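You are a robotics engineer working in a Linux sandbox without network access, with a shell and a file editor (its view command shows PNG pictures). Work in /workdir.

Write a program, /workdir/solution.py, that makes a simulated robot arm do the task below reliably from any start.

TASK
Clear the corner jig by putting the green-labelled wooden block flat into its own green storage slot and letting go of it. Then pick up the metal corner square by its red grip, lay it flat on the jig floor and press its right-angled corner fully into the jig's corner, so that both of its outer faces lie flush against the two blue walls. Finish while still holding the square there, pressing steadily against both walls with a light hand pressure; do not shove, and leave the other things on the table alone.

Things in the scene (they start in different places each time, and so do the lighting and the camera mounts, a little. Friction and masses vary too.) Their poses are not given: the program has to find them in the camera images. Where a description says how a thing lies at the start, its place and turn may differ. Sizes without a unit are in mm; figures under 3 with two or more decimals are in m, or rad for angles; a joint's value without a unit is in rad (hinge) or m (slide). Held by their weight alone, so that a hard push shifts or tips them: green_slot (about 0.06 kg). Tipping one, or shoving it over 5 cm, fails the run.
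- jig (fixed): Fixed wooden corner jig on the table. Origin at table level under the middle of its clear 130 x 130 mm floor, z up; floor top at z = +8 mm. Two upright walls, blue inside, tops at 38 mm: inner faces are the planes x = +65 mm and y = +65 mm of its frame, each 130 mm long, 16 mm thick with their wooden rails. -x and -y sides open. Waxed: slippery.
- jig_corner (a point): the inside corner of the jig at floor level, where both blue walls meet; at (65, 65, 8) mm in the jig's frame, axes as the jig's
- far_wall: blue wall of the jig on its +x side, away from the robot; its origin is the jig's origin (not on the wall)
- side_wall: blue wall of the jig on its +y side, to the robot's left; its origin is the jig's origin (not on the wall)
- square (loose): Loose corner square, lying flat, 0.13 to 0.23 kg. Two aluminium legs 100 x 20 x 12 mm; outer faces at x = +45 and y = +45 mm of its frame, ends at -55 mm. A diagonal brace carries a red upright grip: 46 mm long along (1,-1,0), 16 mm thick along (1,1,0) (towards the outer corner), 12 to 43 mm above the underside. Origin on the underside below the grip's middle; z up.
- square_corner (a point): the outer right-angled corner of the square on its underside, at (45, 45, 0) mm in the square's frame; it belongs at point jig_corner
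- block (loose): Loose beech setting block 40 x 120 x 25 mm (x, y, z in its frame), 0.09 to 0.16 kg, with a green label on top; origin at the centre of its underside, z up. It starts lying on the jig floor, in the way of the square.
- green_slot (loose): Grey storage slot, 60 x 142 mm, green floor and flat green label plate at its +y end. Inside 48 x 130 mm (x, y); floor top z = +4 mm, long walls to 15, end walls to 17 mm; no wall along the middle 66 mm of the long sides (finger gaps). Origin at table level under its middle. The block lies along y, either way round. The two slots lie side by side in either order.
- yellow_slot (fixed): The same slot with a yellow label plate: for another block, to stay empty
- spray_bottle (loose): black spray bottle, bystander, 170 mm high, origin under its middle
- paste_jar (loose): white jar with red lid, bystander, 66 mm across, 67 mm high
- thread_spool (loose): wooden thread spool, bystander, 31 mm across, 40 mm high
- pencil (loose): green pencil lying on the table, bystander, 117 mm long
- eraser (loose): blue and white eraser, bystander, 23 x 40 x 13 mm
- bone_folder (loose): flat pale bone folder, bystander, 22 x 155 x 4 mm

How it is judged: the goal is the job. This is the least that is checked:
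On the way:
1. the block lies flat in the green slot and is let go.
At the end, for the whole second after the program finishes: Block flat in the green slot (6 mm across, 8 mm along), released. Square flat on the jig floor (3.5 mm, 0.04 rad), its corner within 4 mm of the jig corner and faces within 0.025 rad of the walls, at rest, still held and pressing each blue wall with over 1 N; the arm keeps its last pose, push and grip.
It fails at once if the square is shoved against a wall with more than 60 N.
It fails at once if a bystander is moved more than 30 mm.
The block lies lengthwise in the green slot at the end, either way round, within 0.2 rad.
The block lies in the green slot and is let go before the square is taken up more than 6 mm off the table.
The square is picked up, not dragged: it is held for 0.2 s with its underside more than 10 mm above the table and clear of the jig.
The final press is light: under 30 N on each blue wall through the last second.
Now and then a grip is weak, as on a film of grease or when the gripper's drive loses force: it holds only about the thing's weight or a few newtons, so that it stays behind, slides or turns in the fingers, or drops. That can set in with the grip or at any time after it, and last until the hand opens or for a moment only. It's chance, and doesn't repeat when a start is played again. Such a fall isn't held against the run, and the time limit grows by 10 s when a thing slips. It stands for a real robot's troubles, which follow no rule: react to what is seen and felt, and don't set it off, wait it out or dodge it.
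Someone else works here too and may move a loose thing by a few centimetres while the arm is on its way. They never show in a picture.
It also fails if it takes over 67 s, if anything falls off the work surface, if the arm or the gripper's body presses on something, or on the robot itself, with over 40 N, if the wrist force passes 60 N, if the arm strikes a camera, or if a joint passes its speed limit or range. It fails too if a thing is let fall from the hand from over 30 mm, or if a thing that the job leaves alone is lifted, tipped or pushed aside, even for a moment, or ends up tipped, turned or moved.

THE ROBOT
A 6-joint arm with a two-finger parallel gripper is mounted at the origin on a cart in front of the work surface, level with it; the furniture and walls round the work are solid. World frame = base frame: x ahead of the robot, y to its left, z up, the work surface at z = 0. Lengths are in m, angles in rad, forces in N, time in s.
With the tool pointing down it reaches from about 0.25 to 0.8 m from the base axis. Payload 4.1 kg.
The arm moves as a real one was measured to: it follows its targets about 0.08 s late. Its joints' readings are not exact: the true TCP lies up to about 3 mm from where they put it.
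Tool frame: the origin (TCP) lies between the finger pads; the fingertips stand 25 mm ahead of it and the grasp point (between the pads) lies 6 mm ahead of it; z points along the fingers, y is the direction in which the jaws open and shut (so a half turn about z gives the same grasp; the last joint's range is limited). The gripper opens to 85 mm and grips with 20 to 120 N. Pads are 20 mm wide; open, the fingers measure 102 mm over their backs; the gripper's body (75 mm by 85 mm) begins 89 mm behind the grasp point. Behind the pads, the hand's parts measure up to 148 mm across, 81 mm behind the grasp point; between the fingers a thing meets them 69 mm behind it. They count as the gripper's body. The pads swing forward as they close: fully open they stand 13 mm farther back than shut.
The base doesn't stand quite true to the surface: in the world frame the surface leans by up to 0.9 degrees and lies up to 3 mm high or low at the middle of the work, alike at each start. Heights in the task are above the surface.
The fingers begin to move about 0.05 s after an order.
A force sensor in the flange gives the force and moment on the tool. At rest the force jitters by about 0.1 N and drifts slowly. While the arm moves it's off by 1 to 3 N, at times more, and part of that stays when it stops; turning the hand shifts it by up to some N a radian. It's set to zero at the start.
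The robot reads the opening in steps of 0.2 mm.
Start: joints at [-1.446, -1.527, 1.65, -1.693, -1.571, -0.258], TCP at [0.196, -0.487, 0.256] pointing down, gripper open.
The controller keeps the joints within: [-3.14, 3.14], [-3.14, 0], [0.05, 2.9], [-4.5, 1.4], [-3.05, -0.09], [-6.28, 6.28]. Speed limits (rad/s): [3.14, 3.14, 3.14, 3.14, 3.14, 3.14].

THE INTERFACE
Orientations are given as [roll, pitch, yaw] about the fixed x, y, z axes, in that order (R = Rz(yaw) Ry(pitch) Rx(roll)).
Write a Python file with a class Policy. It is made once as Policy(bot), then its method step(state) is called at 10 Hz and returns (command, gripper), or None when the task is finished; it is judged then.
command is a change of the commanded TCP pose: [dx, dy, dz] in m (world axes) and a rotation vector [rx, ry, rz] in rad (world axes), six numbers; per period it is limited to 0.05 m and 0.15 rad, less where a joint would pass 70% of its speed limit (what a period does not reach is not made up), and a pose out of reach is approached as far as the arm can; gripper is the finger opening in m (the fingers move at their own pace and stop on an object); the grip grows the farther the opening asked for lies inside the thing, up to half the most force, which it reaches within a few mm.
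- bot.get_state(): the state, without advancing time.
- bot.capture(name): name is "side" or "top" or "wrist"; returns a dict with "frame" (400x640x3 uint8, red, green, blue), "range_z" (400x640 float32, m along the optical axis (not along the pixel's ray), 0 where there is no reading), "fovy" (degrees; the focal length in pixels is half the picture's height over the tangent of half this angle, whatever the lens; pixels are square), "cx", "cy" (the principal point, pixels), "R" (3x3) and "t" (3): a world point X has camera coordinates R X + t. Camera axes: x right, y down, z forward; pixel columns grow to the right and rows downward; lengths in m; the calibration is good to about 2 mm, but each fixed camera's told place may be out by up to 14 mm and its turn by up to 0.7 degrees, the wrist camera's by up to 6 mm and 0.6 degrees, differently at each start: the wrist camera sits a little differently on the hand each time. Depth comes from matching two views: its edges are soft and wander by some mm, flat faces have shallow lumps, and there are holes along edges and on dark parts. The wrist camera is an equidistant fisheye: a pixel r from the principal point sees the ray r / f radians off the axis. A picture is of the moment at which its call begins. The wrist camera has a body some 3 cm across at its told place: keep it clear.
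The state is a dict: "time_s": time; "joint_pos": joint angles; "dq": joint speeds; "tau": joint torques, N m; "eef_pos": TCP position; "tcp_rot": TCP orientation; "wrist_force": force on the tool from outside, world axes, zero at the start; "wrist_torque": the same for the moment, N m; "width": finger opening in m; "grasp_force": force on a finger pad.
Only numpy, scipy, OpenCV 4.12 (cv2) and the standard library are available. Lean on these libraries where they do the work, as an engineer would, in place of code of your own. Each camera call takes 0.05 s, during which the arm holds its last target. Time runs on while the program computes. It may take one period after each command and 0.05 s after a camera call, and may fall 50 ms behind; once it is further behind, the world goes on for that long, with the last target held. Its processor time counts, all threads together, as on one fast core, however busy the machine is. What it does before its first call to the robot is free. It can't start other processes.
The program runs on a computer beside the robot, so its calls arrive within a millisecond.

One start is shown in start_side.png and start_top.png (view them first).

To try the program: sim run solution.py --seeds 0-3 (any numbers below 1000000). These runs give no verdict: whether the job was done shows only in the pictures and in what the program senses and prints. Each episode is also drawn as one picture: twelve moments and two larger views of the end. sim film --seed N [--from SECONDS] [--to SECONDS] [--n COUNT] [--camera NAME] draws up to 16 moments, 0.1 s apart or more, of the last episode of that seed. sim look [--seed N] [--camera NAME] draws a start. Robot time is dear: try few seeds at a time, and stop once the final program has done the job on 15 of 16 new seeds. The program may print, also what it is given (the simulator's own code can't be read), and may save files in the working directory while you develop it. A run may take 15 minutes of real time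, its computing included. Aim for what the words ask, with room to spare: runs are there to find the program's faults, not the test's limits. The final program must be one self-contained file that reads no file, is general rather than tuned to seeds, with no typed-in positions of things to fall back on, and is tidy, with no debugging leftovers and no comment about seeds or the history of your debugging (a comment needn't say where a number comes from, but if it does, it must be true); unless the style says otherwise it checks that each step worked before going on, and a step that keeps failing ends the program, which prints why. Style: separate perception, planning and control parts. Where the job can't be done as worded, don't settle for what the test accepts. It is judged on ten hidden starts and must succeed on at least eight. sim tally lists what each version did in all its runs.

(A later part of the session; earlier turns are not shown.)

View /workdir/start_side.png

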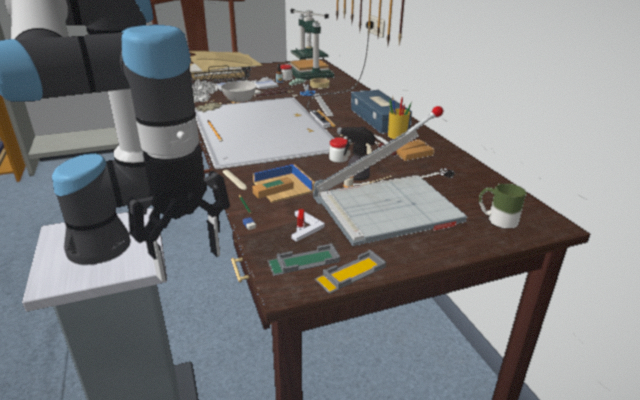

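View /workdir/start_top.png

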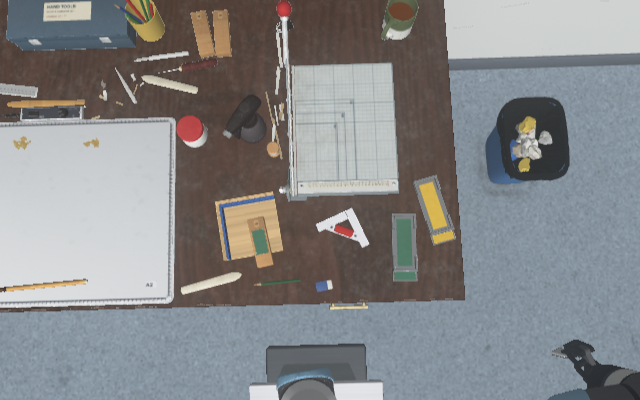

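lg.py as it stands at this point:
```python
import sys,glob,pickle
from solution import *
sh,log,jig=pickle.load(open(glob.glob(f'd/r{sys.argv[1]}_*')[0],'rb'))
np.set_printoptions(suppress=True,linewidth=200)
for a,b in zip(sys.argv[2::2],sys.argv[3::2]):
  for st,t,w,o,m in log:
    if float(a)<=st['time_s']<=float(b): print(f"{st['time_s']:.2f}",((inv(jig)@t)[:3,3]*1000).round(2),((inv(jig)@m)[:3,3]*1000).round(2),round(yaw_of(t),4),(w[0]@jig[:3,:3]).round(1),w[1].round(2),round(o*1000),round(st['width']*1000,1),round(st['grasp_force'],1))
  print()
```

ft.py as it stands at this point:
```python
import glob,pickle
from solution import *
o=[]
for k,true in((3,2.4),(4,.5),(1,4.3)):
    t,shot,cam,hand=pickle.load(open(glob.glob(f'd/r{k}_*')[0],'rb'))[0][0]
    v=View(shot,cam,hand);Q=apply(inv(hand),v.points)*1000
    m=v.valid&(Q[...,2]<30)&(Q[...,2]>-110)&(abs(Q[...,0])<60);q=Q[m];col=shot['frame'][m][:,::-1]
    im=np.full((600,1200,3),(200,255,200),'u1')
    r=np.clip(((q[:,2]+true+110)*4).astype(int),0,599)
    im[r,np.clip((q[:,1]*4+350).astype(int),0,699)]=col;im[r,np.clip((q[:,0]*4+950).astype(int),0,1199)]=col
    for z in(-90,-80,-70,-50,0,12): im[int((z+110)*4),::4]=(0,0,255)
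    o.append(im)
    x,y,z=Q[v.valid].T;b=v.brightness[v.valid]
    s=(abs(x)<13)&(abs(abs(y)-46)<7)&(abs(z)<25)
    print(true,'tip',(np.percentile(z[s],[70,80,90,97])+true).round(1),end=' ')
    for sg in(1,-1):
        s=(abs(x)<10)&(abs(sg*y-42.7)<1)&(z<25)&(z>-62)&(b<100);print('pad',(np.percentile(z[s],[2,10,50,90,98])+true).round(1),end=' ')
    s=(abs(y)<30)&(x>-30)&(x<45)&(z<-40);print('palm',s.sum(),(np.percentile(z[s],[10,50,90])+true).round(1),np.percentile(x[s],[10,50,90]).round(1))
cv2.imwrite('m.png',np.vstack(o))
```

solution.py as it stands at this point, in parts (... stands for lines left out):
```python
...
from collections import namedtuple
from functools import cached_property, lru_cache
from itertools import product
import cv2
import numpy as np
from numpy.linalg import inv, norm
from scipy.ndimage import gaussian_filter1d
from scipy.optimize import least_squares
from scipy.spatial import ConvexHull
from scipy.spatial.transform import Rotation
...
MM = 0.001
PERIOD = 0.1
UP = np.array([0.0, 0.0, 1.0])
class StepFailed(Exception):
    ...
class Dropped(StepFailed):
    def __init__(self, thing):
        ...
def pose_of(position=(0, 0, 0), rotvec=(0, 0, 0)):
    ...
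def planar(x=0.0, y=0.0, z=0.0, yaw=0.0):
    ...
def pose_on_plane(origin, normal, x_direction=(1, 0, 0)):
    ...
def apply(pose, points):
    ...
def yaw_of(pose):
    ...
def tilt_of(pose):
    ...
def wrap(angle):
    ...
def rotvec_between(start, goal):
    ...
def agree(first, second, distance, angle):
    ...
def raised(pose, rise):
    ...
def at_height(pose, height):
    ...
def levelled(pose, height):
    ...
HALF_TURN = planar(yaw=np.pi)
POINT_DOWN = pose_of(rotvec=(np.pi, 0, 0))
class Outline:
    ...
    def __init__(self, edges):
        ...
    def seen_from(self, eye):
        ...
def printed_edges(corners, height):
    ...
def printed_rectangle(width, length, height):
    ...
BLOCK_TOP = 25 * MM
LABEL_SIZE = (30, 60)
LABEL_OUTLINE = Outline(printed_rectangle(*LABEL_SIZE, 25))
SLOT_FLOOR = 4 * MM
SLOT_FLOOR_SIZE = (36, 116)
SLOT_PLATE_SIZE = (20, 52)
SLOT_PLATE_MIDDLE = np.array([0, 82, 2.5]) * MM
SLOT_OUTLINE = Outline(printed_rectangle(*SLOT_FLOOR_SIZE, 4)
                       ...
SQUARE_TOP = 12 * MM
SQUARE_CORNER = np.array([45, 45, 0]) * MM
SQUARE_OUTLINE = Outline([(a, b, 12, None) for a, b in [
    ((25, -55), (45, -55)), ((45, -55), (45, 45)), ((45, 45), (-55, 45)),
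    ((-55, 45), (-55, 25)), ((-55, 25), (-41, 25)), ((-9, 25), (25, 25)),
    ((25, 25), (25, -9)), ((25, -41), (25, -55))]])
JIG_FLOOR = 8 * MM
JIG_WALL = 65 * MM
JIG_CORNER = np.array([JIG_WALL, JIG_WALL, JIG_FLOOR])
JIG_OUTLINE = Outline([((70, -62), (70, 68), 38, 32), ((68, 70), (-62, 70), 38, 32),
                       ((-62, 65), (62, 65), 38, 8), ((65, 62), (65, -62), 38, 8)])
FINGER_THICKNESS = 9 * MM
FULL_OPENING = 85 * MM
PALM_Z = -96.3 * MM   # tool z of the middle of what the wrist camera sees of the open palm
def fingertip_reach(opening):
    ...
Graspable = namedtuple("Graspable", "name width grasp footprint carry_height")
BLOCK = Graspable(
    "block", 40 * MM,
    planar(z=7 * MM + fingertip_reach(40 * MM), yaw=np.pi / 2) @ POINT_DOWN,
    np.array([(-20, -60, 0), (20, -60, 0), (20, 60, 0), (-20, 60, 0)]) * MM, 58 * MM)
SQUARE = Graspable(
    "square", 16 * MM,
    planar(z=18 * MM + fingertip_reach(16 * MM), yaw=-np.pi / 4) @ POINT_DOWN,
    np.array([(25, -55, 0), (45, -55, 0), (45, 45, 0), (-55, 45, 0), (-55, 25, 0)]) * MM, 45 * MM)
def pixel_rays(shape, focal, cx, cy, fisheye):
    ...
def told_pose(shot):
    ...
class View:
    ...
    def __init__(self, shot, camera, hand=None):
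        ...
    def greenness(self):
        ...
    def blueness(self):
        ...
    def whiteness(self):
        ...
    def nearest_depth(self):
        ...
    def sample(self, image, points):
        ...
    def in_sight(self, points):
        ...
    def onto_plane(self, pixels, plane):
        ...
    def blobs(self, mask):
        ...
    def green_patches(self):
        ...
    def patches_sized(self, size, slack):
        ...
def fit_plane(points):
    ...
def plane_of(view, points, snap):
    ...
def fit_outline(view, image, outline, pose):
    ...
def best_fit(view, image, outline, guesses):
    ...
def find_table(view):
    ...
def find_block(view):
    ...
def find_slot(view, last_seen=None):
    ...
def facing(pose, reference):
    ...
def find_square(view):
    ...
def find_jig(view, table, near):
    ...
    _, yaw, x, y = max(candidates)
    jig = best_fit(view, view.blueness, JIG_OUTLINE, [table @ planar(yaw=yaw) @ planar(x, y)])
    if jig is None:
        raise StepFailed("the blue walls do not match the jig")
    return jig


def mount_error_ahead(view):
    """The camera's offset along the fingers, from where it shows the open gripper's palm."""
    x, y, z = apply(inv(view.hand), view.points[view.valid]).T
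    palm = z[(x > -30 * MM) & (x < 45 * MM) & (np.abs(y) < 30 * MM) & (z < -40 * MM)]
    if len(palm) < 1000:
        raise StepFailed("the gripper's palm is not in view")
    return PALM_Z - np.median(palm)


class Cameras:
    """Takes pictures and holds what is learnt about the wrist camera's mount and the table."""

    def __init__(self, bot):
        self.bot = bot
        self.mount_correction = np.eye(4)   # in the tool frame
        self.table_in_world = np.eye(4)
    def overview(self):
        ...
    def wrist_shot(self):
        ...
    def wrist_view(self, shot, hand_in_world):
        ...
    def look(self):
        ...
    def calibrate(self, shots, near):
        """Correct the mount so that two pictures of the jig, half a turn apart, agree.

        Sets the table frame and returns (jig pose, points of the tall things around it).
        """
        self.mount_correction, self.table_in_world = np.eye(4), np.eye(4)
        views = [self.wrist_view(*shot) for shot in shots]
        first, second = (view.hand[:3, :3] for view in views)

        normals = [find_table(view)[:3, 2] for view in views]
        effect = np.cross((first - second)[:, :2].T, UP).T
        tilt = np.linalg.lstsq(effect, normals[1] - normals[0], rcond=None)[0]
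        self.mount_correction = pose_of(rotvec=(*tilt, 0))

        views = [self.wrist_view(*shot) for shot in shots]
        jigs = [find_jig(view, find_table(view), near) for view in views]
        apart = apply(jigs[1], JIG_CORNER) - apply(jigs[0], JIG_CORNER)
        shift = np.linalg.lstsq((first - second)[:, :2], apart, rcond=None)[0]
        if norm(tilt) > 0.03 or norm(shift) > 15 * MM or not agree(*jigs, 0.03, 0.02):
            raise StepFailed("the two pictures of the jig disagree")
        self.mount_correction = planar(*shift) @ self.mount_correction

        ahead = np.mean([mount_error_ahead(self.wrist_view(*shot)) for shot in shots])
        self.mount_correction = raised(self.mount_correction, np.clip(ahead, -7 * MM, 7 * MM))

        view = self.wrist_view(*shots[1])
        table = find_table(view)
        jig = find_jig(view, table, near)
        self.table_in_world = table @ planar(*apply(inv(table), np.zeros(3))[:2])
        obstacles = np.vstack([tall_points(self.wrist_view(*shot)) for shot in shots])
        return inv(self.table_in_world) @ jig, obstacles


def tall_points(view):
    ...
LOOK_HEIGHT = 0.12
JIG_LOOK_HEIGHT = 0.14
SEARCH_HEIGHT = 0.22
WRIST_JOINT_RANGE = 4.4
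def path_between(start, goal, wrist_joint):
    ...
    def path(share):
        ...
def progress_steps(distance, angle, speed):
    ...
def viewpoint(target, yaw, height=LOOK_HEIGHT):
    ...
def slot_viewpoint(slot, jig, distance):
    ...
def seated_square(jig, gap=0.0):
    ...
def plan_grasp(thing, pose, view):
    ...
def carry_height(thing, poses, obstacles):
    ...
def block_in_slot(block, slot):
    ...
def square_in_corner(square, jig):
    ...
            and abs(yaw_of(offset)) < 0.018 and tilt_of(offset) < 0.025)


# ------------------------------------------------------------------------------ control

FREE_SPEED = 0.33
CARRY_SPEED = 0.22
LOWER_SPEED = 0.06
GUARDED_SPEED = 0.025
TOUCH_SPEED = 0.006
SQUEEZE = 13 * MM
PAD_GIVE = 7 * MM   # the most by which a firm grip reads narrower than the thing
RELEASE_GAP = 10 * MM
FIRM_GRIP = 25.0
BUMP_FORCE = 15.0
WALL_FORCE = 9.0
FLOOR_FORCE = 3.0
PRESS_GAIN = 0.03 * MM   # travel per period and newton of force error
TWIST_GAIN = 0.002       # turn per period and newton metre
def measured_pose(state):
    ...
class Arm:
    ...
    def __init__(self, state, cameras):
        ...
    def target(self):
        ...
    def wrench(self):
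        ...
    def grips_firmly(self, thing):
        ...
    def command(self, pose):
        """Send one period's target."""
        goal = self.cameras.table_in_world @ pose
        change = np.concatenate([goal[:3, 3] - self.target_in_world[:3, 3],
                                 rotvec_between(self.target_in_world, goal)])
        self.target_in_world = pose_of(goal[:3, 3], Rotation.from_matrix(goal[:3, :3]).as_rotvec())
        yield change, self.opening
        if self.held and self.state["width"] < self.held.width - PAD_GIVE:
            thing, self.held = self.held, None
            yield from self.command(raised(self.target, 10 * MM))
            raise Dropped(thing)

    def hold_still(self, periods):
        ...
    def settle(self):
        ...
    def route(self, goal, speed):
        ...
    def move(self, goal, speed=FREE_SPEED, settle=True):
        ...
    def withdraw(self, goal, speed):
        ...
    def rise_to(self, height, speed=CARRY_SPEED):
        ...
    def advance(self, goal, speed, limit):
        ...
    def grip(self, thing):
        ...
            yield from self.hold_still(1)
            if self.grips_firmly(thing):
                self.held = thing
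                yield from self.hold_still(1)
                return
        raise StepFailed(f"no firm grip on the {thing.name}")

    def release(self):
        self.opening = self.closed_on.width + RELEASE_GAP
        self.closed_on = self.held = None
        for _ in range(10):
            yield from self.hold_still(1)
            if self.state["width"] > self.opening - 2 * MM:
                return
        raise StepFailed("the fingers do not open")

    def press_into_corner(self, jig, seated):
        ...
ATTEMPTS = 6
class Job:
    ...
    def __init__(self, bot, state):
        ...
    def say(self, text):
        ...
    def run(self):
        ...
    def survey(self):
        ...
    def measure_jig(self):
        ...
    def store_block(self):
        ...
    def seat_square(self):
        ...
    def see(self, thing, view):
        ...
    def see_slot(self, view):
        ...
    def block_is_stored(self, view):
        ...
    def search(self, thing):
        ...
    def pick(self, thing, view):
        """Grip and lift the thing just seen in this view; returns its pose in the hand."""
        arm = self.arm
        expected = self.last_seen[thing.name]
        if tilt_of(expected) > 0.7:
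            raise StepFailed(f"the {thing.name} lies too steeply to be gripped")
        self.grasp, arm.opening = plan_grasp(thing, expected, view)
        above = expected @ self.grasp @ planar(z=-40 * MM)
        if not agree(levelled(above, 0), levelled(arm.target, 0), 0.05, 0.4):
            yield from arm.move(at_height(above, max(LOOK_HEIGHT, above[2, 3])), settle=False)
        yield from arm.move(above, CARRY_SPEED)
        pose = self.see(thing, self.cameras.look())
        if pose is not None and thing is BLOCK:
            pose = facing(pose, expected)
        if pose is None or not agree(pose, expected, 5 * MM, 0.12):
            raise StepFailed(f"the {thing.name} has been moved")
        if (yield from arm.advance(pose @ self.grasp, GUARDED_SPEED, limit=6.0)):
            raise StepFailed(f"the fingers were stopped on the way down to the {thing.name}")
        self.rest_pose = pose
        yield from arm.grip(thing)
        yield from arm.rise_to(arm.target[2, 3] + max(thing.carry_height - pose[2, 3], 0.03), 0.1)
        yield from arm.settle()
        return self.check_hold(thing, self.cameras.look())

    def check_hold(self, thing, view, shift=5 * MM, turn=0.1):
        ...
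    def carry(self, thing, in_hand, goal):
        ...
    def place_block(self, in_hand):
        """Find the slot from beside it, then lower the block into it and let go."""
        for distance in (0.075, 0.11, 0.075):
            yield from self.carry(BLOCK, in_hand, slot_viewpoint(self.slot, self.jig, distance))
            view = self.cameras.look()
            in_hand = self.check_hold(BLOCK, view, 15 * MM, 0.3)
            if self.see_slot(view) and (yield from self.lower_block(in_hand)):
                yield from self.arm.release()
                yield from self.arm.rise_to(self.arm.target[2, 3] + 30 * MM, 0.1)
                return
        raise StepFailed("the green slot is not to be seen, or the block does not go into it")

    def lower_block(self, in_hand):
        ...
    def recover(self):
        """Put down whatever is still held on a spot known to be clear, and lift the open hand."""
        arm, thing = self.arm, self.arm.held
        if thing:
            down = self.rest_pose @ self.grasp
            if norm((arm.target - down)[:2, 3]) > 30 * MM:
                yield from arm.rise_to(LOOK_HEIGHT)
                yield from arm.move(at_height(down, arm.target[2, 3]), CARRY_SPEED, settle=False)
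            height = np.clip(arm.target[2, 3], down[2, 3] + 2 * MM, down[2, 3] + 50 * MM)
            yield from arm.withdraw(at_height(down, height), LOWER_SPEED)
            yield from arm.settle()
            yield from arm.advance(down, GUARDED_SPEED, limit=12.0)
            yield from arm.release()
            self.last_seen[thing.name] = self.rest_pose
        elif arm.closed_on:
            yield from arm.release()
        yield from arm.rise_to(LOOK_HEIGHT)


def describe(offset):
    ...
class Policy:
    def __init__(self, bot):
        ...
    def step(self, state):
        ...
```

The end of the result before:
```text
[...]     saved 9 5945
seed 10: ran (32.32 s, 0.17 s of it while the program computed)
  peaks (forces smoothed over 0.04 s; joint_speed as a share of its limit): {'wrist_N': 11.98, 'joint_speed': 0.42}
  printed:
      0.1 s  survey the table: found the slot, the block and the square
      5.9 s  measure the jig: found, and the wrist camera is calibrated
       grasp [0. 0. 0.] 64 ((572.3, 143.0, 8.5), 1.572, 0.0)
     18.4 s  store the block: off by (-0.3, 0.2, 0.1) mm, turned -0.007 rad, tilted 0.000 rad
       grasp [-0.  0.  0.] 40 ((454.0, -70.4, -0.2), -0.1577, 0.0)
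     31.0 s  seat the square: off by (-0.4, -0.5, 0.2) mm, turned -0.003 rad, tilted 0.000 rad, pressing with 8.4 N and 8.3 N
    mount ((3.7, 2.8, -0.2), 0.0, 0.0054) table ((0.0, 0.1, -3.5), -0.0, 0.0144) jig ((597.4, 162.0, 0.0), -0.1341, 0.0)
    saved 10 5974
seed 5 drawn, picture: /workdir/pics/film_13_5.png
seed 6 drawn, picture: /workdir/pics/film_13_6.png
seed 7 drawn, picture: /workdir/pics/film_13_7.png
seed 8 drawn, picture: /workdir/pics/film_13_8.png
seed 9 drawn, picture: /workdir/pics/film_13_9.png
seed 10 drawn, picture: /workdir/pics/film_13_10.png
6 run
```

```bash
cd /workdir; python3 lg.py 7 8.8 10.6 21 25 | cut -c1-130 | awk 'NR<20 || /61\.|60\./'; cat > ft.py <<'E'
import glob,pickle
from solution import *
o=[]
for k,true in((3,2.4),(4,.5),(1,4.3),(7,0),(8,0),(6,0),(5,0),(9,0),(10,0)):
    t,shot,cam,hand=pickle.load(open(glob.glob(f'd/r{k}_*')[0],'rb'))[0][0]
    v=View(shot,cam,hand);Q=apply(inv(hand),v.points)*1000
    x,y,z=Q[v.valid].T;b=v.brightness[v.valid];z=z+true
    print(k,round(shot['fovy'],2),round(shot['cy'],1),end=' ')
    for sg in(1,-1):
        s=(abs(x)<10)&(abs(sg*y-42.7)<1)&(z<25)&(z>-62)&(b<100);print('pad',(np.percentile(z[s],[2])).round(1),end=' ')
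        s=(abs(x)<5)&(abs(sg*y-56)<4)&(z<-65)&(z>-90);print('kn',s.sum(),np.median(z[s]).round(1),end=' ')
    s=(abs(y)<30)&(x>-30)&(x<45)&(z<-40);print('palm',s.sum(),(np.percentile(z[s],[10,50,90,97])).round(1),np.percentile(x[s],[10,50,90]).round(1))
E
python3 ft.py
```

```text
8.82 [-38.79 -16.09  48.93] [-38.8  -16.07  53.11] 2.8715 [ 3.7 -3.4  0.9] [-0.29 -0.21  0.08] 64 63.9 0.0
8.92 [-38.8  -16.09  46.43] [-38.79 -16.08  50.63] 2.8714 [ 4.  -3.5  0.4] [-0.27 -0.21  0.09] 64 63.9 0.0
9.02 [-38.82 -16.09  43.94] [-38.79 -16.11  48.12] 2.8713 [ 3.5 -3.4  0.4] [-0.28 -0.21  0.07] 64 63.9 0.0
9.12 [-38.83 -16.09  41.44] [-38.81 -16.09  45.63] 2.8712 [ 3.9 -2.9  0.9] [-0.26 -0.23  0.09] 64 63.9 0.0
9.22 [-38.84 -16.09  38.94] [-38.83 -16.08  43.12] 2.871 [ 4.  -3.4  0.5] [-0.27 -0.24  0.1 ] 64 63.9 0.0
9.32 [-38.85 -16.09  37.69] [-38.87 -16.09  40.59] 2.871 [ 3.9 -3.4  0.8] [-0.3  -0.23  0.07] 64 63.9 0.0
9.42 [-38.85 -16.09  37.69] [-38.9  -16.1   38.55] 2.871 [ 4.1 -3.2  0.6] [-0.27 -0.22  0.09] 64 63.9 0.0
9.52 [-38.85 -16.09  37.69] [-38.92 -16.09  37.7 ] 2.871 [ 3.8 -3.5  0.5] [-0.28 -0.22  0.08] 27 63.9 0.0
9.62 [-38.85 -16.09  37.69] [-38.87 -16.09  37.68] 2.871 [ 3.8 -3.6  0.6] [-0.29 -0.22  0.08] 27 58.0 0.0
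9.72 [-38.85 -16.09  37.69] [-38.52 -16.02  38.01] 2.871 [ 0.6 -3.9 22.2] [-0.43  0.73  0.09] 27 43.3 11.4
9.82 [-38.85 -16.09  37.69] [-37.85 -15.98  39.02] 2.871 [-0.1 -4.4 22.2] [-0.58  1.07  0.04] 27 37.1 65.3
9.92 [-38.85 -16.09  40.16] [-37.86 -15.99  39.01] 2.871 [ 0.  -4.3 22.1] [-0.57  1.06  0.05] 27 37.1 65.3
10.02 [-38.85 -16.09  45.1 ] [-38.29 -16.06  39.31] 2.871 [ 4.3 -3.5 -0.5] [-0.29 -0.28  0.1 ] 27 36.9 60.3
10.12 [-38.85 -16.09  52.52] [-39.02 -16.16  41.75] 2.871 [ 4.4 -3.1 -1.5] [-0.23 -0.22  0.11] 27 36.9 60.2
10.22 [-38.85 -16.09  62.4 ] [-39.02 -16.1   47.44] 2.871 [ 4.3 -3.4 -1.5] [-0.24 -0.22  0.1 ] 27 36.9 60.2
10.32 [-38.85 -16.09  72.29] [-38.99 -16.12  55.64] 2.871 [ 3.8 -3.3 -1.7] [-0.25 -0.22  0.09] 27 36.9 60.2
10.42 [-38.85 -16.09  79.71] [-38.9  -16.09  65.5 ] 2.871 [ 4.  -2.9 -1.5] [-0.23 -0.21  0.08] 27 36.9 60.2
10.52 [-38.85 -16.09  84.65] [-38.82 -16.08  74.56] 2.871 [ 3.2 -3.  -1.3] [-0.22 -0.2   0.09] 27 36.9 60.2

22.02 [ -43.76 -257.36   42.39] [ -43.5  -257.48   42.71] 2.5154 [ 3.3 -4.5  5.7] [-0.26  0.    0.15] 3 12.9 61.8
22.12 [ -43.76 -257.36   44.65] [ -43.51 -257.49   42.7 ] 2.5154 [ 3.1 -4.7  5.9] [-0.26 -0.    0.14] 3 12.9 61.8
22.22 [ -43.76 -257.36   49.16] [ -43.88 -257.35   43.18] 2.5154 [ 3.9 -4.3 -1.8] [-0.29 -0.19  0.15] 3 12.9 61.2
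22.32 [ -43.76 -257.36   55.94] [ -43.97 -257.33   46.04] 2.5154 [ 3.5 -4.  -1.9] [-0.3  -0.2   0.14] 3 12.9 61.2
22.42 [ -43.76 -257.36   64.97] [ -43.96 -257.3    51.26] 2.5154 [ 3.7 -4.2 -1.8] [-0.29 -0.19  0.14] 3 12.9 61.2
22.52 [ -43.76 -257.36   74.  ] [ -43.94 -257.29   58.75] 2.5154 [ 3.5 -4.9 -2.7] [-0.27 -0.18  0.12] 3 12.9 61.2
22.62 [ -43.76 -257.36   80.77] [ -43.86 -257.32   67.74] 2.5154 [ 3.3 -4.2 -1.8] [-0.27 -0.19  0.13] 3 12.9 61.2
22.72 [ -43.76 -257.36   85.28] [ -43.78 -257.33   76.01] 2.5154 [ 3.5 -4.2 -1.6] [-0.28 -0.21  0.13] 3 12.9 61.2
22.82 [ -43.76 -257.36   87.54] [ -43.78 -257.34   82.09] 2.5154 [ 3.3 -4.2 -1.9] [-0.27 -0.19  0.13] 3 12.9 61.2
22.92 [ -43.76 -257.36   87.54] [ -43.78 -257.34   85.88] 2.5154 [ 3.3 -4.2 -1.7] [-0.3  -0.19  0.13] 3 12.9 61.2
23.02 [ -43.76 -257.36   87.54] [ -43.78 -257.35   87.39] 2.5154 [ 3.7 -4.3 -2.1] [-0.28 -0.21  0.13] 3 12.9 61.2
23.12 [ -43.27 -254.44   87.54] [ -43.83 -257.32   87.46] 2.5483 [ 3.5 -4.3 -1.9] [-0.27 -0.19  0.13] 3 12.9 61.2
23.27 [ -42.28 -248.6    87.55] [ -43.7  -256.23   87.4 ] 2.6142 [ 2.8 -4.5 -1.9] [-0.32 -0.18  0.11] 3 12.9 61.2
23.37 [ -40.8  -239.83   87.56] [ -43.03 -252.4    87.4 ] 2.713 [ 3.2 -5.3 -1.5] [-0.36 -0.18  0.11] 3 12.9 61.2
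23.47 [ -38.82 -228.14   87.57] [ -41.88 -245.61   87.42] 2.8447 [ 4.  -4.2 -1.3] [-0.33 -0.19  0.11] 3 12.9 61.2
23.57 [ -36.85 -216.45   87.59] [ -40.2  -235.92   87.44] 2.9765 [ 2.9 -4.3 -1.8] [-0.32 -0.2   0.1 ] 3 12.9 61.2
23.67 [ -34.87 -204.76   87.6 ] [ -38.23 -224.35   87.47] 3.1082 [ 2.8 -3.9 -2.9] [-0.27 -0.2   0.06] 3 12.9 61.2
23.77 [ -32.9  -193.07   87.62] [ -36.27 -212.62   87.47] -3.0432 [ 3.7 -3.3 -2.6] [-0.24 -0.23  0.07] 3 12.9 61.2
23.87 [ -30.92 -181.38   87.63] [ -34.31 -200.94   87.49] -2.9115 [ 3.3 -2.5 -1.8] [-0.22 -0.22  0.05] 3 12.9 61.2
23.97 [ -28.95 -169.69   87.65] [ -32.33 -189.25   87.52] -2.7798 [ 3.1 -2.7 -1.1] [-0.19 -0.22  0.03] 3 12.9 61.2
24.07 [ -26.97 -158.     87.66] [ -30.36 -177.55   87.52] -2.648 [ 3.9 -2.6 -1.9] [-0.2  -0.21 -0.01] 3 12.9 61.2
24.17 [ -25.   -146.31   87.67] [ -28.37 -165.89   87.53] -2.5163 [ 3.4 -2.4 -1.3] [-0.17 -0.21 -0.02] 3 12.9 61.2
24.27 [ -23.02 -134.61   87.69] [ -26.39 -154.21   87.54] -2.3846 [ 3.4 -1.9 -1.6] [-0.15 -0.2  -0.03] 3 12.9 61.2
24.37 [ -21.05 -122.92   87.7 ] [ -24.44 -142.51   87.53] -2.2528 [ 2.9 -1.8 -1.6] [-0.11 -0.18 -0.03] 3 12.9 61.2
24.47 [ -19.07 -111.23   87.72] [ -22.47 -130.82   87.55] -2.1211 [ 3.6 -1.  -2.9] [-0.11 -0.16 -0.04] 3 12.9 61.2
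24.57 [-17.1  -99.54  87.73] [ -20.49 -119.11   87.57] -1.9894 [ 3.  -1.1 -2.4] [-0.09 -0.15 -0.04] 3 12.9 61.2
24.67 [-15.12 -87.85  87.74] [ -18.52 -107.45   87.57] -1.8576 [ 2.8 -0.9 -1.7] [-0.1  -0.15 -0.07] 3 12.9 61.2
24.77 [-13.15 -76.16  87.76] [-16.52 -95.76  87.63] -1.7259 [ 2.6  0.  -1.9] [-0.05 -0.12 -0.04] 3 12.9 61.2
24.87 [-11.17 -64.47  87.77] [-14.55 -84.07  87.63] -1.5942 [ 2.3 -1.2 -1.8] [-0.07 -0.09 -0.06] 3 12.9 61.2
24.97 [ -9.19 -52.78  87.79] [-12.6  -72.39  87.62] -1.4624 [ 1.8 -0.4 -0.7] [-0.07 -0.08 -0.05] 3 12.9 61.2
3 62.52 205.4 pad [-49.9] kn 430 -76.2 pad [-49.7] kn 289 -76.3 palm 6979 [-105.9  -96.3  -87.   -82.7] [10.1 12.4 19. ]
4 62.52 205.4 pad [-50.] kn 395 -76.3 pad [-49.5] kn 288 -76.3 palm 6227 [-105.6  -96.2  -86.9  -83.2] [10.2 15.6 19.2]
1 62.52 205.4 pad [-49.4] kn 439 -75.7 pad [-49.1] kn 284 -76.0 palm 7130 [-106.1  -96.3  -87.2  -83.5] [10.3 16.1 19.4]
7 62.52 205.4 pad [-42.2] kn 527 -69.4 pad [-42.3] kn 409 -69.4 palm 11282 [-105.9  -95.7  -82.1  -77.5] [10.3 16.1 19.5]
8 62.52 205.4 pad [-49.6] kn 364 -77.1 pad [-49.5] kn 277 -77.4 palm 6525 [-104.3  -96.1  -87.7  -84.4] [10.1 11.9 18.3]
6 62.52 205.4 pad [-47.5] kn 420 -75.2 pad [-48.2] kn 308 -75.5 palm 7632 [-106.4  -96.4  -86.7  -82.7] [10.3 15.  19.5]
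5 62.52 205.4 pad [-49.2] kn 428 -75.9 pad [-49.2] kn 272 -76.0 palm 6999 [-106.2  -96.5  -86.6  -83. ] [10.2 15.7 19.2]
9 62.52 205.4 pad [-48.9] kn 455 -75.9 pad [-49.] kn 345 -76.0 palm 7467 [-105.9  -96.5  -86.8  -83.1] [10.1 14.  19.1]
10 62.52 205.4 pad [-47.8] kn 377 -74.1 pad [-47.] kn 257 -74.2 palm 7220 [-106.3  -96.   -85.2  -81.3] [10.2 16.2 19.5]
```

```bash
cd /workdir; python3 - <<'E'
s=open('solution.py').read()
i=s.index('def mount_error_ahead');j=s.index('class Cameras')
s=s[:i]+'''def mount_error_ahead(view):
    """The camera's offset along the fingers, from where it shows the open fingers' knuckles."""
    points = apply(inv(view.hand), view.points[view.valid])
    points[:, 1] = np.abs(points[:, 1])
    ledge = points[np.all(np.abs(points - KNUCKLE) < np.array([5, 4, 14]) * MM, axis=1)]
    if len(ledge) < 100:
        raise StepFailed("the fingers' knuckles are not in view")
    return KNUCKLE[2] - np.median(ledge[:, 2])


'''+s[j:]
i=s.index('PALM_Z =');j=s.index('\n',i)
s=s[:i]+"KNUCKLE = np.array([0, 56, -76.1]) * MM   # a ledge on each fully open finger, in the tool frame"+s[j:]
s=s.replace("np.clip(ahead, -7 * MM, 7 * MM)","ahead")
open('solution.py','w').write(s)
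E
cat > inj.py <<'E'
# fault injection: loosen the fingers for a moment at chosen points
_P2=Policy
class Policy(_P2):
    def __init__(s,bot):
        _P2.__init__(s,bot);s.n={};s.left=0;s.done=set()
    def step(s,st):
        r=_P2.step(s,st);a=s.job.arm
        if r is None: return r
        if a.held:
            nm=a.held.name;s.n[nm]=s.n.get(nm,0)+1
            z=(a.target@inv(a.held.grasp))[2,3]
            k=KIND
            trig={'stay':s.n[nm]==2,
                  'low':(nm=='block' and norm((a.target-s.job.slot)[:2,3])<.005 and z<.029) or (nm=='square' and norm((a.target-s.job.jig)[:2,3])<.03 and z<.027),
                  'press':nm=='square' and st['wrist_torque']@st['wrist_torque']>3}[k]
            if trig and nm not in s.done: s.done.add(nm);s.left=5 if k!='low' else 3;s.w=a.held.width+.003;print('INJECT',nm,st['time_s'])
        if s.left: s.left-=1;return r[0],s.w
        return r
E
for k in stay:11 low:12 press:13; do (cat solution.py tail.py; echo "KIND='${k%:*}'"; cat inj.py) > dev.py; sim run dev.py --seeds ${k#*:}; done
```

```text
seed 11: ran (44.11 s, 0.16 s of it while the program computed)
  peaks (forces smoothed over 0.04 s; joint_speed as a share of its limit): {'wrist_N': 12.59, 'joint_speed': 0.48}
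  printed:
      0.1 s  survey the table: found the slot, the block and the square
      6.0 s  measure the jig: found, and the wrist camera is calibrated
       grasp [0. 0. 0.] 64 ((537.1, 208.3, 8.6), 1.2345, 0.0)
    INJECT block 10.4083
     11.2 s  store the block failed: the block slipped out of the fingers
       grasp [0. 0. 0.] 64 ((537.0, 208.2, 8.6), 1.236, 0.0)
     23.7 s  store the block: off by (0.1, -0.0, 0.2) mm, turned 0.002 rad, tilted 0.000 rad
       grasp [-0.  0.  0.] 40 ((484.6, -86.7, -0.2), 1.3324, 0.0)
    INJECT square 30.0083
     30.8 s  seat the square failed: the square slipped out of the fingers
       grasp [-0.  0.  0.] 40 ((484.3, -86.4, -0.1), 1.3341, 0.0)
     42.8 s  seat the square: off by (-0.3, -0.4, 0.3) mm, turned -0.002 rad, tilted 0.000 rad, pressing with 8.6 N and 8.4 N
    mount ((5.1, -3.1, -1.9), 0.0, 0.0084) table ((0.0, 0.0, -2.0), -0.0, 0.0141) jig ((572.7, 204.2, 0.0), -0.1852, 0.0)
    saved 11 5726
seed 11 drawn, picture: /workdir/pics/film_14_11.png
1 run
seed 12: ran (37.07 s, 0.17 s of it while the program computed)
  peaks (forces smoothed over 0.04 s; joint_speed as a share of its limit): {'wrist_N': 37.94, 'joint_speed': 0.42}
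  printed:
      0.1 s  survey the table: found the slot, the block and the square
      5.9 s  measure the jig: found, and the wrist camera is calibrated
       grasp [0. 0. 0.] 64 ((512.9, 155.4, 8.7), 1.2838, 0.0)
    INJECT block 15.3667
     16.0 s  store the block failed: the block slipped out of the fingers
     17.3 s  store the block: off by (-4.1, 4.8, -0.1) mm, turned 0.001 rad, tilted 0.000 rad
       grasp [-0.  0.  0.] 40 ((487.4, -55.4, -0.0), -0.5128, 0.0)
    INJECT square 25.4167
     25.9 s  seat the square failed: the square has slipped in the fingers
       grasp [-0.  0.  0.] 40 ((548.5, 177.7, 8.1), -0.1314, 0.0)
     35.7 s  seat the square: off by (-0.9, -0.1, 0.6) mm, turned -0.001 rad, tilted 0.000 rad, pressing with 8.4 N and 8.3 N
    mount ((-1.6, -0.4, 3.9), -0.0, 0.0051) table ((0.0, 0.0, -2.4), -0.0, 0.0142) jig ((543.6, 171.6, -0.0), -0.1293, 0.0)
    saved 12 5436
seed 12 drawn, picture: /workdir/pics/film_15_12.png
1 run
seed 13: ran (48.27 s, 0.17 s of it while the program computed)
  peaks (forces smoothed over 0.04 s; joint_speed as a share of its limit): {'wrist_N': 22.43, 'joint_speed': 0.52}; upsets: ['green_slot was moved 32 mm at 13.1 s']
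  printed:
      0.1 s  survey the table: found the slot, the block and the square
      6.1 s  measure the jig: found, and the wrist camera is calibrated
       grasp [0. 0. 0.] 64 ((525.6, 210.7, 8.6), 1.2733, 0.0)
     19.3 s  store the block: off by (0.3, 0.3, 0.1) mm, turned 0.004 rad, tilted 0.000 rad
       grasp [-0.  0.  0.] 40 ((488.0, -47.8, -0.1), 2.4111, 0.0)
    INJECT square 32.1667
     32.3 s  seat the square failed: the grip on the square went weak
       grasp [-0.  0.  0.] 40 ((569.0, 213.5, 7.9), -0.0947, 0.0)
     38.2 s  seat the square failed: the square slipped out of the fingers
       grasp [-0.  0.  0.] 40 ((569.0, 213.6, 7.9), -0.0948, 0.0)
     46.9 s  seat the square: off by (-0.4, -0.2, 0.2) mm, turned -0.002 rad, tilted 0.000 rad, pressing with 8.6 N and 8.6 N
    mount ((0.0, -4.3, 3.0), -0.0, 0.0082) table ((0.0, 0.0, -1.9), -0.0, 0.0141) jig ((563.4, 209.0, 0.0), -0.0941, 0.0)
    saved 13 5634
seed 13 drawn, picture: /workdir/pics/film_16_13.png
1 run
```

```bash
cd /workdir; python3 lg.py 13 32 33.3 37 38.6 | cut -c1-140;python3 lg.py 12 15.2 16.5 25.3 27.6 | cut -c1-140
```

```text
32.07 [20.22 20.44 51.52] [19.53 19.77 51.3 ] -0.8796 [-2.7 -4.  -0.5] [-0.84  1.    0.  ] 3 12.7 60.4
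32.17 [20.32 20.57 51.53] [19.57 19.85 51.16] -0.8796 [-5.  -5.8  1.8] [-1.28  1.79  0.01] 3 12.7 60.7
32.27 [18.4  18.62 51.66] [19.79 20.05 51.11] -0.8796 [ 0.8 -0.9  0.6] [-0.   -0.01  0.  ] 3 18.1 0.0
32.37 [14.57 14.73 51.91] [19.61 19.79 51.54] -0.8796 [ 0.5 -0.6  0.1] [ 0.   -0.01  0.01] 3 19.0 0.0
32.47 [10.74 10.84 52.16] [17.09 17.27 51.71] -0.8795 [ 1.4 -0.3 -0.4] [ 0.07 -0.12  0.  ] 3 19.0 0.2
32.57 [ 6.91  6.95 52.41] [13.33 13.46 51.95] -0.8795 [ 1.  -0.   0.6] [ 0.01 -0.05  0.  ] 3 19.0 0.1
32.67 [ 5.    5.   52.54] [ 9.51  9.59 52.25] -0.8795 [ 0.8 -0.4 -0.1] [ 0.02 -0.05 -0.  ] 3 19.0 0.1
32.77 [ 5.    5.   52.54] [ 6.54  6.48 52.63] -0.8795 [ 0.6 -1.8  5.5] [-0.22 -0.03 -0.01] 3 13.5 40.4
32.87 [ 5.    5.   52.54] [ 5.32  5.16 52.86] -0.8795 [1.4 0.1 2.7] [ 0.07 -0.11 -0.01] 3 12.4 61.2
32.97 [ 5.    5.   51.54] [ 5.23  5.07 52.87] -0.8795 [1.1 0.1 2.9] [ 0.1  -0.11 -0.02] 3 12.4 61.2
33.07 [ 5.    5.   50.54] [ 5.32  5.1  52.75] -0.8795 [-1.4 -0.8 12.1] [-0.12  0.72  0.  ] 3 12.4 62.2
33.17 [ 5.    5.   52.54] [ 5.8   5.23 52.58] -0.8795 [-3.1 -0.9 22.2] [-0.23  1.27  0.01] 3 12.4 63.3
33.27 [ 5.    5.   52.54] [ 5.87  5.2  52.78] -0.8795 [ 2.1 -0.1  6.9] [ 0.07 -0.34 -0.  ] 26 12.4 61.7

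37.07 [ 5.25  4.99 50.44] [ 5.2   4.96 51.29] -0.88 [-0.1 -0.9  0.7] [-0.01  0.02  0.01] 40 40.1 0.0
37.17 [ 5.25  4.99 50.44] [ 5.18  4.96 50.43] -0.88 [ 0.4 -0.8  0.5] [-0.01  0.02  0.01] 3 40.1 0.0
37.27 [ 5.25  4.99 50.44] [ 5.25  4.96 50.43] -0.88 [ 0.  -0.9  0.4] [-0.01  0.01  0.01] 3 34.0 0.0
37.37 [ 5.25  4.99 50.44] [ 5.24  4.97 50.44] -0.88 [ 0.1 -0.8  0.4] [-0.01  0.02  0.02] 3 19.0 0.0
37.47 [ 5.25  4.99 50.44] [ 5.48  5.05 50.77] -0.88 [ 0.4 -0.6  3.8] [-0.01  0.06  0.01] 3 12.4 61.3
37.57 [ 5.25  4.99 55.08] [ 5.46  5.06 50.77] -0.88 [ 0.1 -0.9  3.7] [ 0.02 -0.01  0.01] 3 12.4 61.3
37.67 [ 5.25  4.99 64.35] [ 5.06  4.91 51.99] -0.88 [ 0.  -1.1 -1.7] [-0.02  0.01  0.01] 3 15.2 14.7
37.77 [ 5.25  4.99 73.63] [ 5.03  4.89 58.  ] -0.88 [ 0.3 -0.7 -2. ] [-0.05  0.01  0.01] 3 15.0 15.7
37.87 [ 5.25  4.99 82.9 ] [ 5.17  4.95 67.19] -0.88 [-0.2 -0.9 -1.1] [-0.04  0.02  0.01] 3 14.3 19.9
37.97 [ 5.25  4.99 87.54] [ 5.17  4.97 76.5 ] -0.88 [-0.  -0.3 -1.4] [-0.05  0.02 -0.  ] 3 13.3 19.5
38.07 [ 5.25  4.99 97.54] [ 5.39  5.01 84.32] -0.88 [-0.1 -0.9  0. ] [-0.04 -0.    0.01] 3 3.0 0.0
38.17 [ 5.25  4.99 97.54] [ 5.16  4.94 90.94] -0.88 [ 0.6 -0.6 -1.3] [-0.05 -0.    0.  ] 26 3.0 0.0
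38.27 [ 5.25  4.99 97.54] [ 5.51  5.04 97.35] -0.88 [ 0.8 -0.5  0. ] [-0.04 -0.02  0.  ] 26 8.9 0.0
38.37 [ 5.25  4.99 97.54] [ 5.31  5.02 97.67] -0.88 [ 0.5 -0.3 -0.5] [-0.04 -0.    0.  ] 26 23.8 0.0
38.47 [  5.25   4.99 103.15] [ 5.25  4.98 97.57] -0.88 [ 0.5 -1.  -0.6] [-0.05  0.    0.  ] 26 26.0 0.0
38.57 [  5.25   4.99 114.38] [ 5.09  4.92 99.44] -0.88 [ 0.5 -1.2 -0.9] [-0.04  0.   -0.  ] 26 26.0 0.0

15.27 [  77.16 -467.14   60.41] [  77.09 -467.16   63.61] 3.131 [ 0.9  1.5 -0.5] [-0.11  0.05  0.01] 27 36.5 60.3
15.37 [  77.18 -467.1    57.91] [  77.11 -467.17   61.99] 3.1311 [ 1.   1.8 -0.6] [-0.11  0.06  0.02] 27 36.5 60.3
15.47 [  77.2  -467.05   55.41] [  77.11 -467.1    59.53] 3.1311 [1.1 2.5 0.5] [-0.15  0.08  0.02] 27 42.0 0.0
15.57 [  77.22 -467.01   52.91] [  77.16 -467.1    57.09] 3.1311 [0.9 2.1 0.4] [-0.14  0.07  0.01] 27 43.0 0.0
15.67 [  77.24 -466.97   50.42] [  77.19 -467.05   54.59] 3.1311 [0.6 2.1 0.9] [-0.15  0.06  0.01] 27 43.0 0.0
15.77 [  77.2  -467.05   55.41] [  77.41 -467.33   52.46] 3.1311 [-5.7  2.2 23.6] [0.45 1.87 0.07] 27 37.3 23.3
15.87 [  77.2  -467.05   65.41] [  78.08 -467.06   54.12] 3.1311 [-0.1 -4.   4.5] [-1.13  0.26 -0.  ] 27 28.3 0.0
15.97 [  77.2  -467.05   65.41] [  77.05 -466.97   58.83] 3.1311 [ 1.   2.1 -0.5] [-0.1   0.06  0.02] 50 27.0 0.0
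16.07 [  77.2  -467.05   65.41] [  77.44 -467.21   65.28] 3.1311 [1.1 1.7 0.6] [-0.1   0.04  0.01] 50 32.9 0.0
16.17 [  77.2  -467.05   65.41] [  77.26 -467.1    65.57] 3.1311 [0.8 2.2 0.1] [-0.1   0.06  0.03] 50 47.9 0.0
16.27 [  77.2  -467.05   69.96] [  77.2  -467.05   65.47] 3.1311 [1.1 1.8 0.1] [-0.11  0.06  0.02] 50 50.0 0.0
16.37 [  77.2  -467.05   79.06] [  77.06 -466.99   66.95] 3.1311 [ 0.9  2.1 -0.5] [-0.09  0.07  0.01] 50 50.0 0.0
16.47 [  77.2  -467.05   92.71] [  77.04 -466.99   72.9 ] 3.1311 [ 1.2  2.  -0.8] [-0.1   0.05  0.02] 50 50.0 0.0

25.32 [ 6.74  6.6  70.88] [ 3.31  3.23 78.88] -0.9116 [-0.4 -0.9 -0.9] [-0.   -0.03 -0.01] 3 12.7 60.5
25.42 [ 8.74  8.6  66.05] [ 5.29  5.23 74.02] -0.9114 [-0.1 -0.5 -1.4] [-0.02 -0.01 -0.01] 3 12.7 60.4
25.52 [10.73 10.6  61.21] [ 7.3   7.22 69.19] -0.9111 [-0.8 -0.6  0.9] [-0.02 -0.03 -0.01] 3 18.1 0.0
25.62 [11.73 11.6  58.8 ] [ 9.37  9.23 64.46] -0.911 [-0.4 -0.2  0.7] [-0.02 -0.04 -0.  ] 3 19.0 0.0
25.72 [11.73 11.6  58.8 ] [10.94 10.84 60.54] -0.911 [-0.7 -0.4  0.7] [-0.09  0.05 -0.  ] 3 19.0 0.2
25.82 [11.73 11.6  58.8 ] [11.71 11.55 58.99] -0.911 [-1.5 -0.7  8.3] [-0.14  0.26  0.  ] 3 13.5 35.8
25.92 [10.05  9.95 58.8 ] [11.97 11.66 59.25] -0.9119 [-1.8 -0.4  6.6] [-0.1   0.35  0.02] 3 11.8 62.1
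26.07 [ 6.68  6.65 58.8 ] [11.46 11.08 59.25] -0.9138 [0.3 1.  4.6] [ 0.21 -0.31 -0.  ] 3 11.8 61.9
26.17 [ 5.   5.  58.8] [ 9.21  8.95 59.22] -0.9147 [1.4 0.5 4.4] [ 0.21 -0.25 -0.01] 3 11.8 61.9
26.27 [ 5.   5.  58.8] [ 6.52  6.32 59.21] -0.9147 [0.6 0.4 4.1] [ 0.18 -0.19 -0.02] 3 11.8 61.9
26.37 [ 5.   5.  58.8] [ 5.42  5.22 59.27] -0.9147 [0.5 0.5 4.1] [ 0.17 -0.22 -0.01] 3 11.8 61.9
26.47 [ 5.    5.   57.77] [ 5.35  5.13 59.27] -0.9147 [0.9 0.4 4.5] [ 0.2  -0.23 -0.01] 3 11.8 61.9
26.57 [ 5.   5.  55.7] [ 5.44  5.16 59.14] -0.9147 [-3.9 -0.5 15.5] [0.01 1.19 0.01] 3 11.8 62.9
26.67 [ 5.   5.  58.8] [ 6.02  5.32 58.84] -0.9147 [-8.5 -1.4 37.2] [-0.22  2.65  0.03] 3 11.8 65.0
26.77 [ 5.   5.  58.8] [ 6.25  5.33 59.14] -0.9147 [ 2.8  0.2 11.6] [-0.   -0.74  0.05] 26 11.8 62.6
26.87 [ 5.   5.  58.8] [ 5.14  5.03 59.05] -0.9147 [-0.5 -0.2 -0. ] [-0.02 -0.01  0.01] 26 17.7 0.0
26.97 [ 5.   5.  63.9] [ 5.02  5.01 58.88] -0.9147 [-0.2 -0.1  0.2] [-0.02 -0.01 -0.  ] 26 26.0 0.0
27.07 [ 5.   5.  74.1] [ 4.81  4.96 60.55] -0.9147 [-0.4 -0.3 -0.3] [-0.02  0.    0.  ] 26 26.0 0.0
27.17 [ 5.   5.  89.4] [ 4.81  4.95 67.2 ] -0.9147 [-0.3  0.2 -0.3] [-0.02  0.01  0.  ] 26 26.0 0.0
27.27 [  5.    5.  104.7] [ 4.85  4.97 79.05] -0.9147 [ 0.1 -0.5 -0.7] [-0.02  0.   -0.01] 26 26.0 0.0
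27.37 [  5.    5.  114.9] [ 5.03  5.   94.28] -0.9147 [-0.1 -0.1 -0.4] [-0.03  0.01  0.01] 26 26.0 0.0
27.47 [  5.   5. 120.] [  5.2    5.05 107.95] -0.9147 [0.2 0.1 0.1] [-0.02  0.01 -0.  ] 26 26.0 0.0
27.57 [ -0.3   17.37 120.  ] [  5.18   5.08 116.56] -0.9147 [-0.4 -0.3  0. ] [-0.01 -0.01 -0.01] 85 26.0 0.0
```

```bash
cd /workdir; python3 - <<'E'
s=open('solution.py').read()
def rep(a,b):
    global s
    assert s.count(a)==1,(a,s.count(a));s=s.replace(a,b)
rep("LOWER_SPEED = 0.06\nGUARDED_SPEED = 0.025\n","LIFT_SPEED = 0.1\nLOWER_SPEED = 0.045\nGUARDED_SPEED = 0.025\nPUT_DOWN_SPEED = 0.015\n")
rep("raised(self.target, 10 * MM))","raised(self.target, 15 * MM))")
rep('''    def release(self):''','''    def lift(self, rise):
        for pose in self.route(raised(self.target, rise), LIFT_SPEED):
            yield from self.command(pose)
            if not self.grips_firmly(self.held):
                raise StepFailed(f"the grip on the {self.held.name} went weak")
        yield from self.settle()

    def release(self):''')
rep('''        yield from arm.rise_to(arm.target[2, 3] + max(thing.carry_height - pose[2, 3], 0.03), 0.1)
        yield from arm.settle()
''','''        yield from arm.lift(max(thing.carry_height - pose[2, 3], 30 * MM))
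''')
rep("+ 30 * MM, 0.1)","+ 30 * MM, LIFT_SPEED)")
rep('''            yield from arm.advance(down, GUARDED_SPEED, limit=12.0)
''','''            if (yield from arm.advance(down, PUT_DOWN_SPEED, limit=4.0)):
                # A thing that has turned in the fingers lands on one end: ease it level.
                yield from arm.advance(down, TOUCH_SPEED, limit=10.0)
''')
open('solution.py','w').write(s)
s=open('inj.py').read()
s=s.replace("trig={","""sq=s.job.last_seen['square'];jg=inv(s.job.jig)@a.target
            trig={'mid':(nm=='block' and a.target[1,3]<sq[1,3]+.06) or (nm=='square' and jg[1,3]>-.11),
                  'side':(nm=='block' and norm((a.target-s.job.slot)[:2,3])<.055) or (nm=='square' and s.n[nm]==18),
                  """).replace("5 if k!='low' else 3","3")
open('inj.py','w').write(s)
E
for k in mid:14-16 side:17-18; do (cat solution.py tail.py; echo "KIND='${k%:*}'"; cat inj.py) > dev.py; sim run dev.py --seeds ${k#*:}; done
```

```text
seed 14: ran (45.01 s, 0.16 s of it while the program computed)
  peaks (forces smoothed over 0.04 s; joint_speed as a share of its limit): {'wrist_N': 11.99, 'joint_speed': 0.42}
  printed:
      0.1 s  survey the table: found the slot, the block and the square
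      6.0 s  measure the jig: found, and the wrist camera is calibrated
       grasp [0. 0. 0.] 64 ((581.5, 158.0, 8.6), 1.8016, 0.0)
    INJECT block 12.0583
     12.7 s  store the block failed: the block slipped out of the fingers
       grasp [0. 0. 0.] 64 ((551.9, 61.7, 4.8), 2.1052, 0.173)
     25.3 s  store the block: off by (0.1, 0.2, 0.1) mm, turned -0.000 rad, tilted 0.000 rad
       grasp [-0.  0.  0.] 40 ((420.8, -3.1, -0.2), -1.6651, 0.0)
    INJECT square 31.4083
     32.0 s  seat the square failed: the square slipped out of the fingers
       grasp [-0.  0.  0.] 40 ((471.2, 49.8, -0.1), -1.0834, 0.0)
     43.7 s  seat the square: off by (-0.4, -0.3, 0.2) mm, turned -0.002 rad, tilted 0.000 rad, pressing with 8.8 N and 8.3 N
    mount ((2.5, -2.5, 1.6), 0.0, 0.0055) table ((0.0, 0.0, -1.8), -0.0, 0.0143) jig ((597.1, 172.5, 0.0), 0.1458, 0.0)
    saved 15 5971
seed 15: stopped at 0.90 s: the program stopped with an error, or used up its computing time (0.9 s)
  peaks (forces smoothed over 0.04 s; joint_speed as a share of its limit): {'wrist_N': 0.02, 'joint_speed': 0.0}
  printed:
    Traceback (most recent call last):
      File "/workdir/dev.py", line 1030, in step
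        r=_P2.step(s,st);a=s.job.arm
      File "/workdir/dev.py", line 1018, in step
        pickle.dump((_shots,_log,s.job.jig),open(f'/workdir/d/r{k}_{int(s.job.jig[0,3]*1e4)}.pkl','wb'));print('saved',k,int(s.job.jig[0,3]*1e4))
                                                                        ~~~~~~~~~^^^^^
    TypeError: 'NoneType' object is not subscriptable
      0.1 s  survey the table failed: the top camera does not see the square
      0.2 s  survey the table failed: the top camera does not see the square
      0.4 s  survey the table failed: the top camera does not see the square
      0.6 s  survey the table failed: the top camera does not see the square
      0.7 s  survey the table failed: the top camera does not see the square
      0.8 s  survey the table failed: the top camera does not see the square
      0.8 s  giving up: could not survey the table in 6 attempts
    mount ((0.0, 0.0, 0.0), 0.0, 0.0) table ((0.0, 0.0, 0.0), 0.0, 0.0) jig None
seed 16: ran (35.52 s, 0.17 s of it while the program computed)
  peaks (forces smoothed over 0.04 s; joint_speed as a share of its limit): {'wrist_N': 10.26, 'joint_speed': 0.43}; upsets: ['green_slot was moved 20 mm at 1.1 s']
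  printed:
      0.1 s  survey the table: found the slot, the block and the square
      5.9 s  measure the jig: found, and the wrist camera is calibrated
       grasp [0. 0. 0.] 64 ((572.0, 168.2, 8.7), 1.6517, 0.0)
    INJECT block 12.1667
     12.8 s  store the block failed: the block slipped out of the fingers
     16.4 s  store the block failed: the block is not to be seen lying face up
     20.8 s  store the block failed: the block is not to be seen lying face up
     25.3 s  store the block failed: the block is not to be seen lying face up
     29.7 s  store the block failed: the block is not to be seen lying face up
     34.2 s  store the block failed: the block is not to be seen lying face up
     34.2 s  giving up: could not store the block in 6 attempts
    mount ((3.4, -0.2, 3.5), 0.0, 0.0033) table ((0.0, 0.0, -2.4), -0.0, 0.0143) jig ((591.9, 192.4, 0.0), -0.0603, 0.0)
    saved 14 5919
seed 14 drawn, picture: /workdir/pics/film_19_14.png
seed 15 drawn, picture: /workdir/pics/film_19_15.png
seed 16 drawn, picture: /workdir/pics/film_19_16.png
3 run
seed 17: ran (44.88 s, 0.18 s of it while the program computed)
  peaks (forces smoothed over 0.04 s; joint_speed as a share of its limit): {'wrist_N': 14.83, 'joint_speed': 0.42}
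  printed:
      0.1 s  survey the table: found the slot, the block and the square
      5.9 s  measure the jig: found, and the wrist camera is calibrated
       grasp [0. 0. 0.] 64 ((503.3, 166.8, 8.5), 1.5562, 0.0)
    INJECT block 13.4333
     14.0 s  store the block failed: the block slipped out of the fingers
       grasp [0. 0. 0.] 64 ((448.9, -155.9, 0.4), 1.525, 0.0)
     25.5 s  store the block: off by (-0.0, -0.1, 0.1) mm, turned 0.005 rad, tilted 0.000 rad
       grasp [-0.  0.  0.] 40 ((419.7, -53.2, -0.2), -1.4186, 0.0)
    INJECT square 31.9833
     32.6 s  seat the square failed: the square slipped out of the fingers
       grasp [-0.  0.  0.] 40 ((486.2, 58.0, 3.9), -0.6925, 0.0911)
     43.5 s  seat the square: off by (-0.2, 0.1, 0.0) mm, turned -0.003 rad, tilted 0.000 rad, pressing with 8.4 N and 8.7 N
    mount ((-3.6, -0.5, 4.3), -0.0, 0.0045) table ((0.0, 0.0, -1.6), -0.0, 0.0141) jig ((536.7, 181.0, -0.0), -0.0553, 0.0)
    saved 17 5367
seed 18: ran (37.07 s, 0.17 s of it while the program computed)
  peaks (forces smoothed over 0.04 s; joint_speed as a share of its limit): {'wrist_N': 10.76, 'joint_speed': 0.42}; upsets: ['green_slot was moved 35 mm at 1.6 s']
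  printed:
      0.1 s  survey the table: found the slot, the block and the square
      6.0 s  measure the jig: found, and the wrist camera is calibrated
       grasp [0. 0. 0.] 64 ((541.1, 193.2, 8.4), 1.4317, 0.0)
    INJECT block 13.7167
     14.3 s  store the block failed: the block slipped out of the fingers
     17.9 s  store the block failed: the block is not to be seen lying face up
     22.4 s  store the block failed: the block is not to be seen lying face up
     26.8 s  store the block failed: the block is not to be seen lying face up
     31.3 s  store the block failed: the block is not to be seen lying face up
     35.7 s  store the block failed: the block is not to be seen lying face up
     35.7 s  giving up: could not store the block in 6 attempts
    mount ((3.3, -2.1, 4.7), 0.0, 0.001) table ((0.0, 0.0, -1.3), -0.0, 0.0141) jig ((548.0, 203.6, 0.0), -0.1712, 0.0)
    saved 16 5480
seed 17 drawn, picture: /workdir/pics/film_21_17.png
seed 18 drawn, picture: /workdir/pics/film_21_18.png
2 run
```

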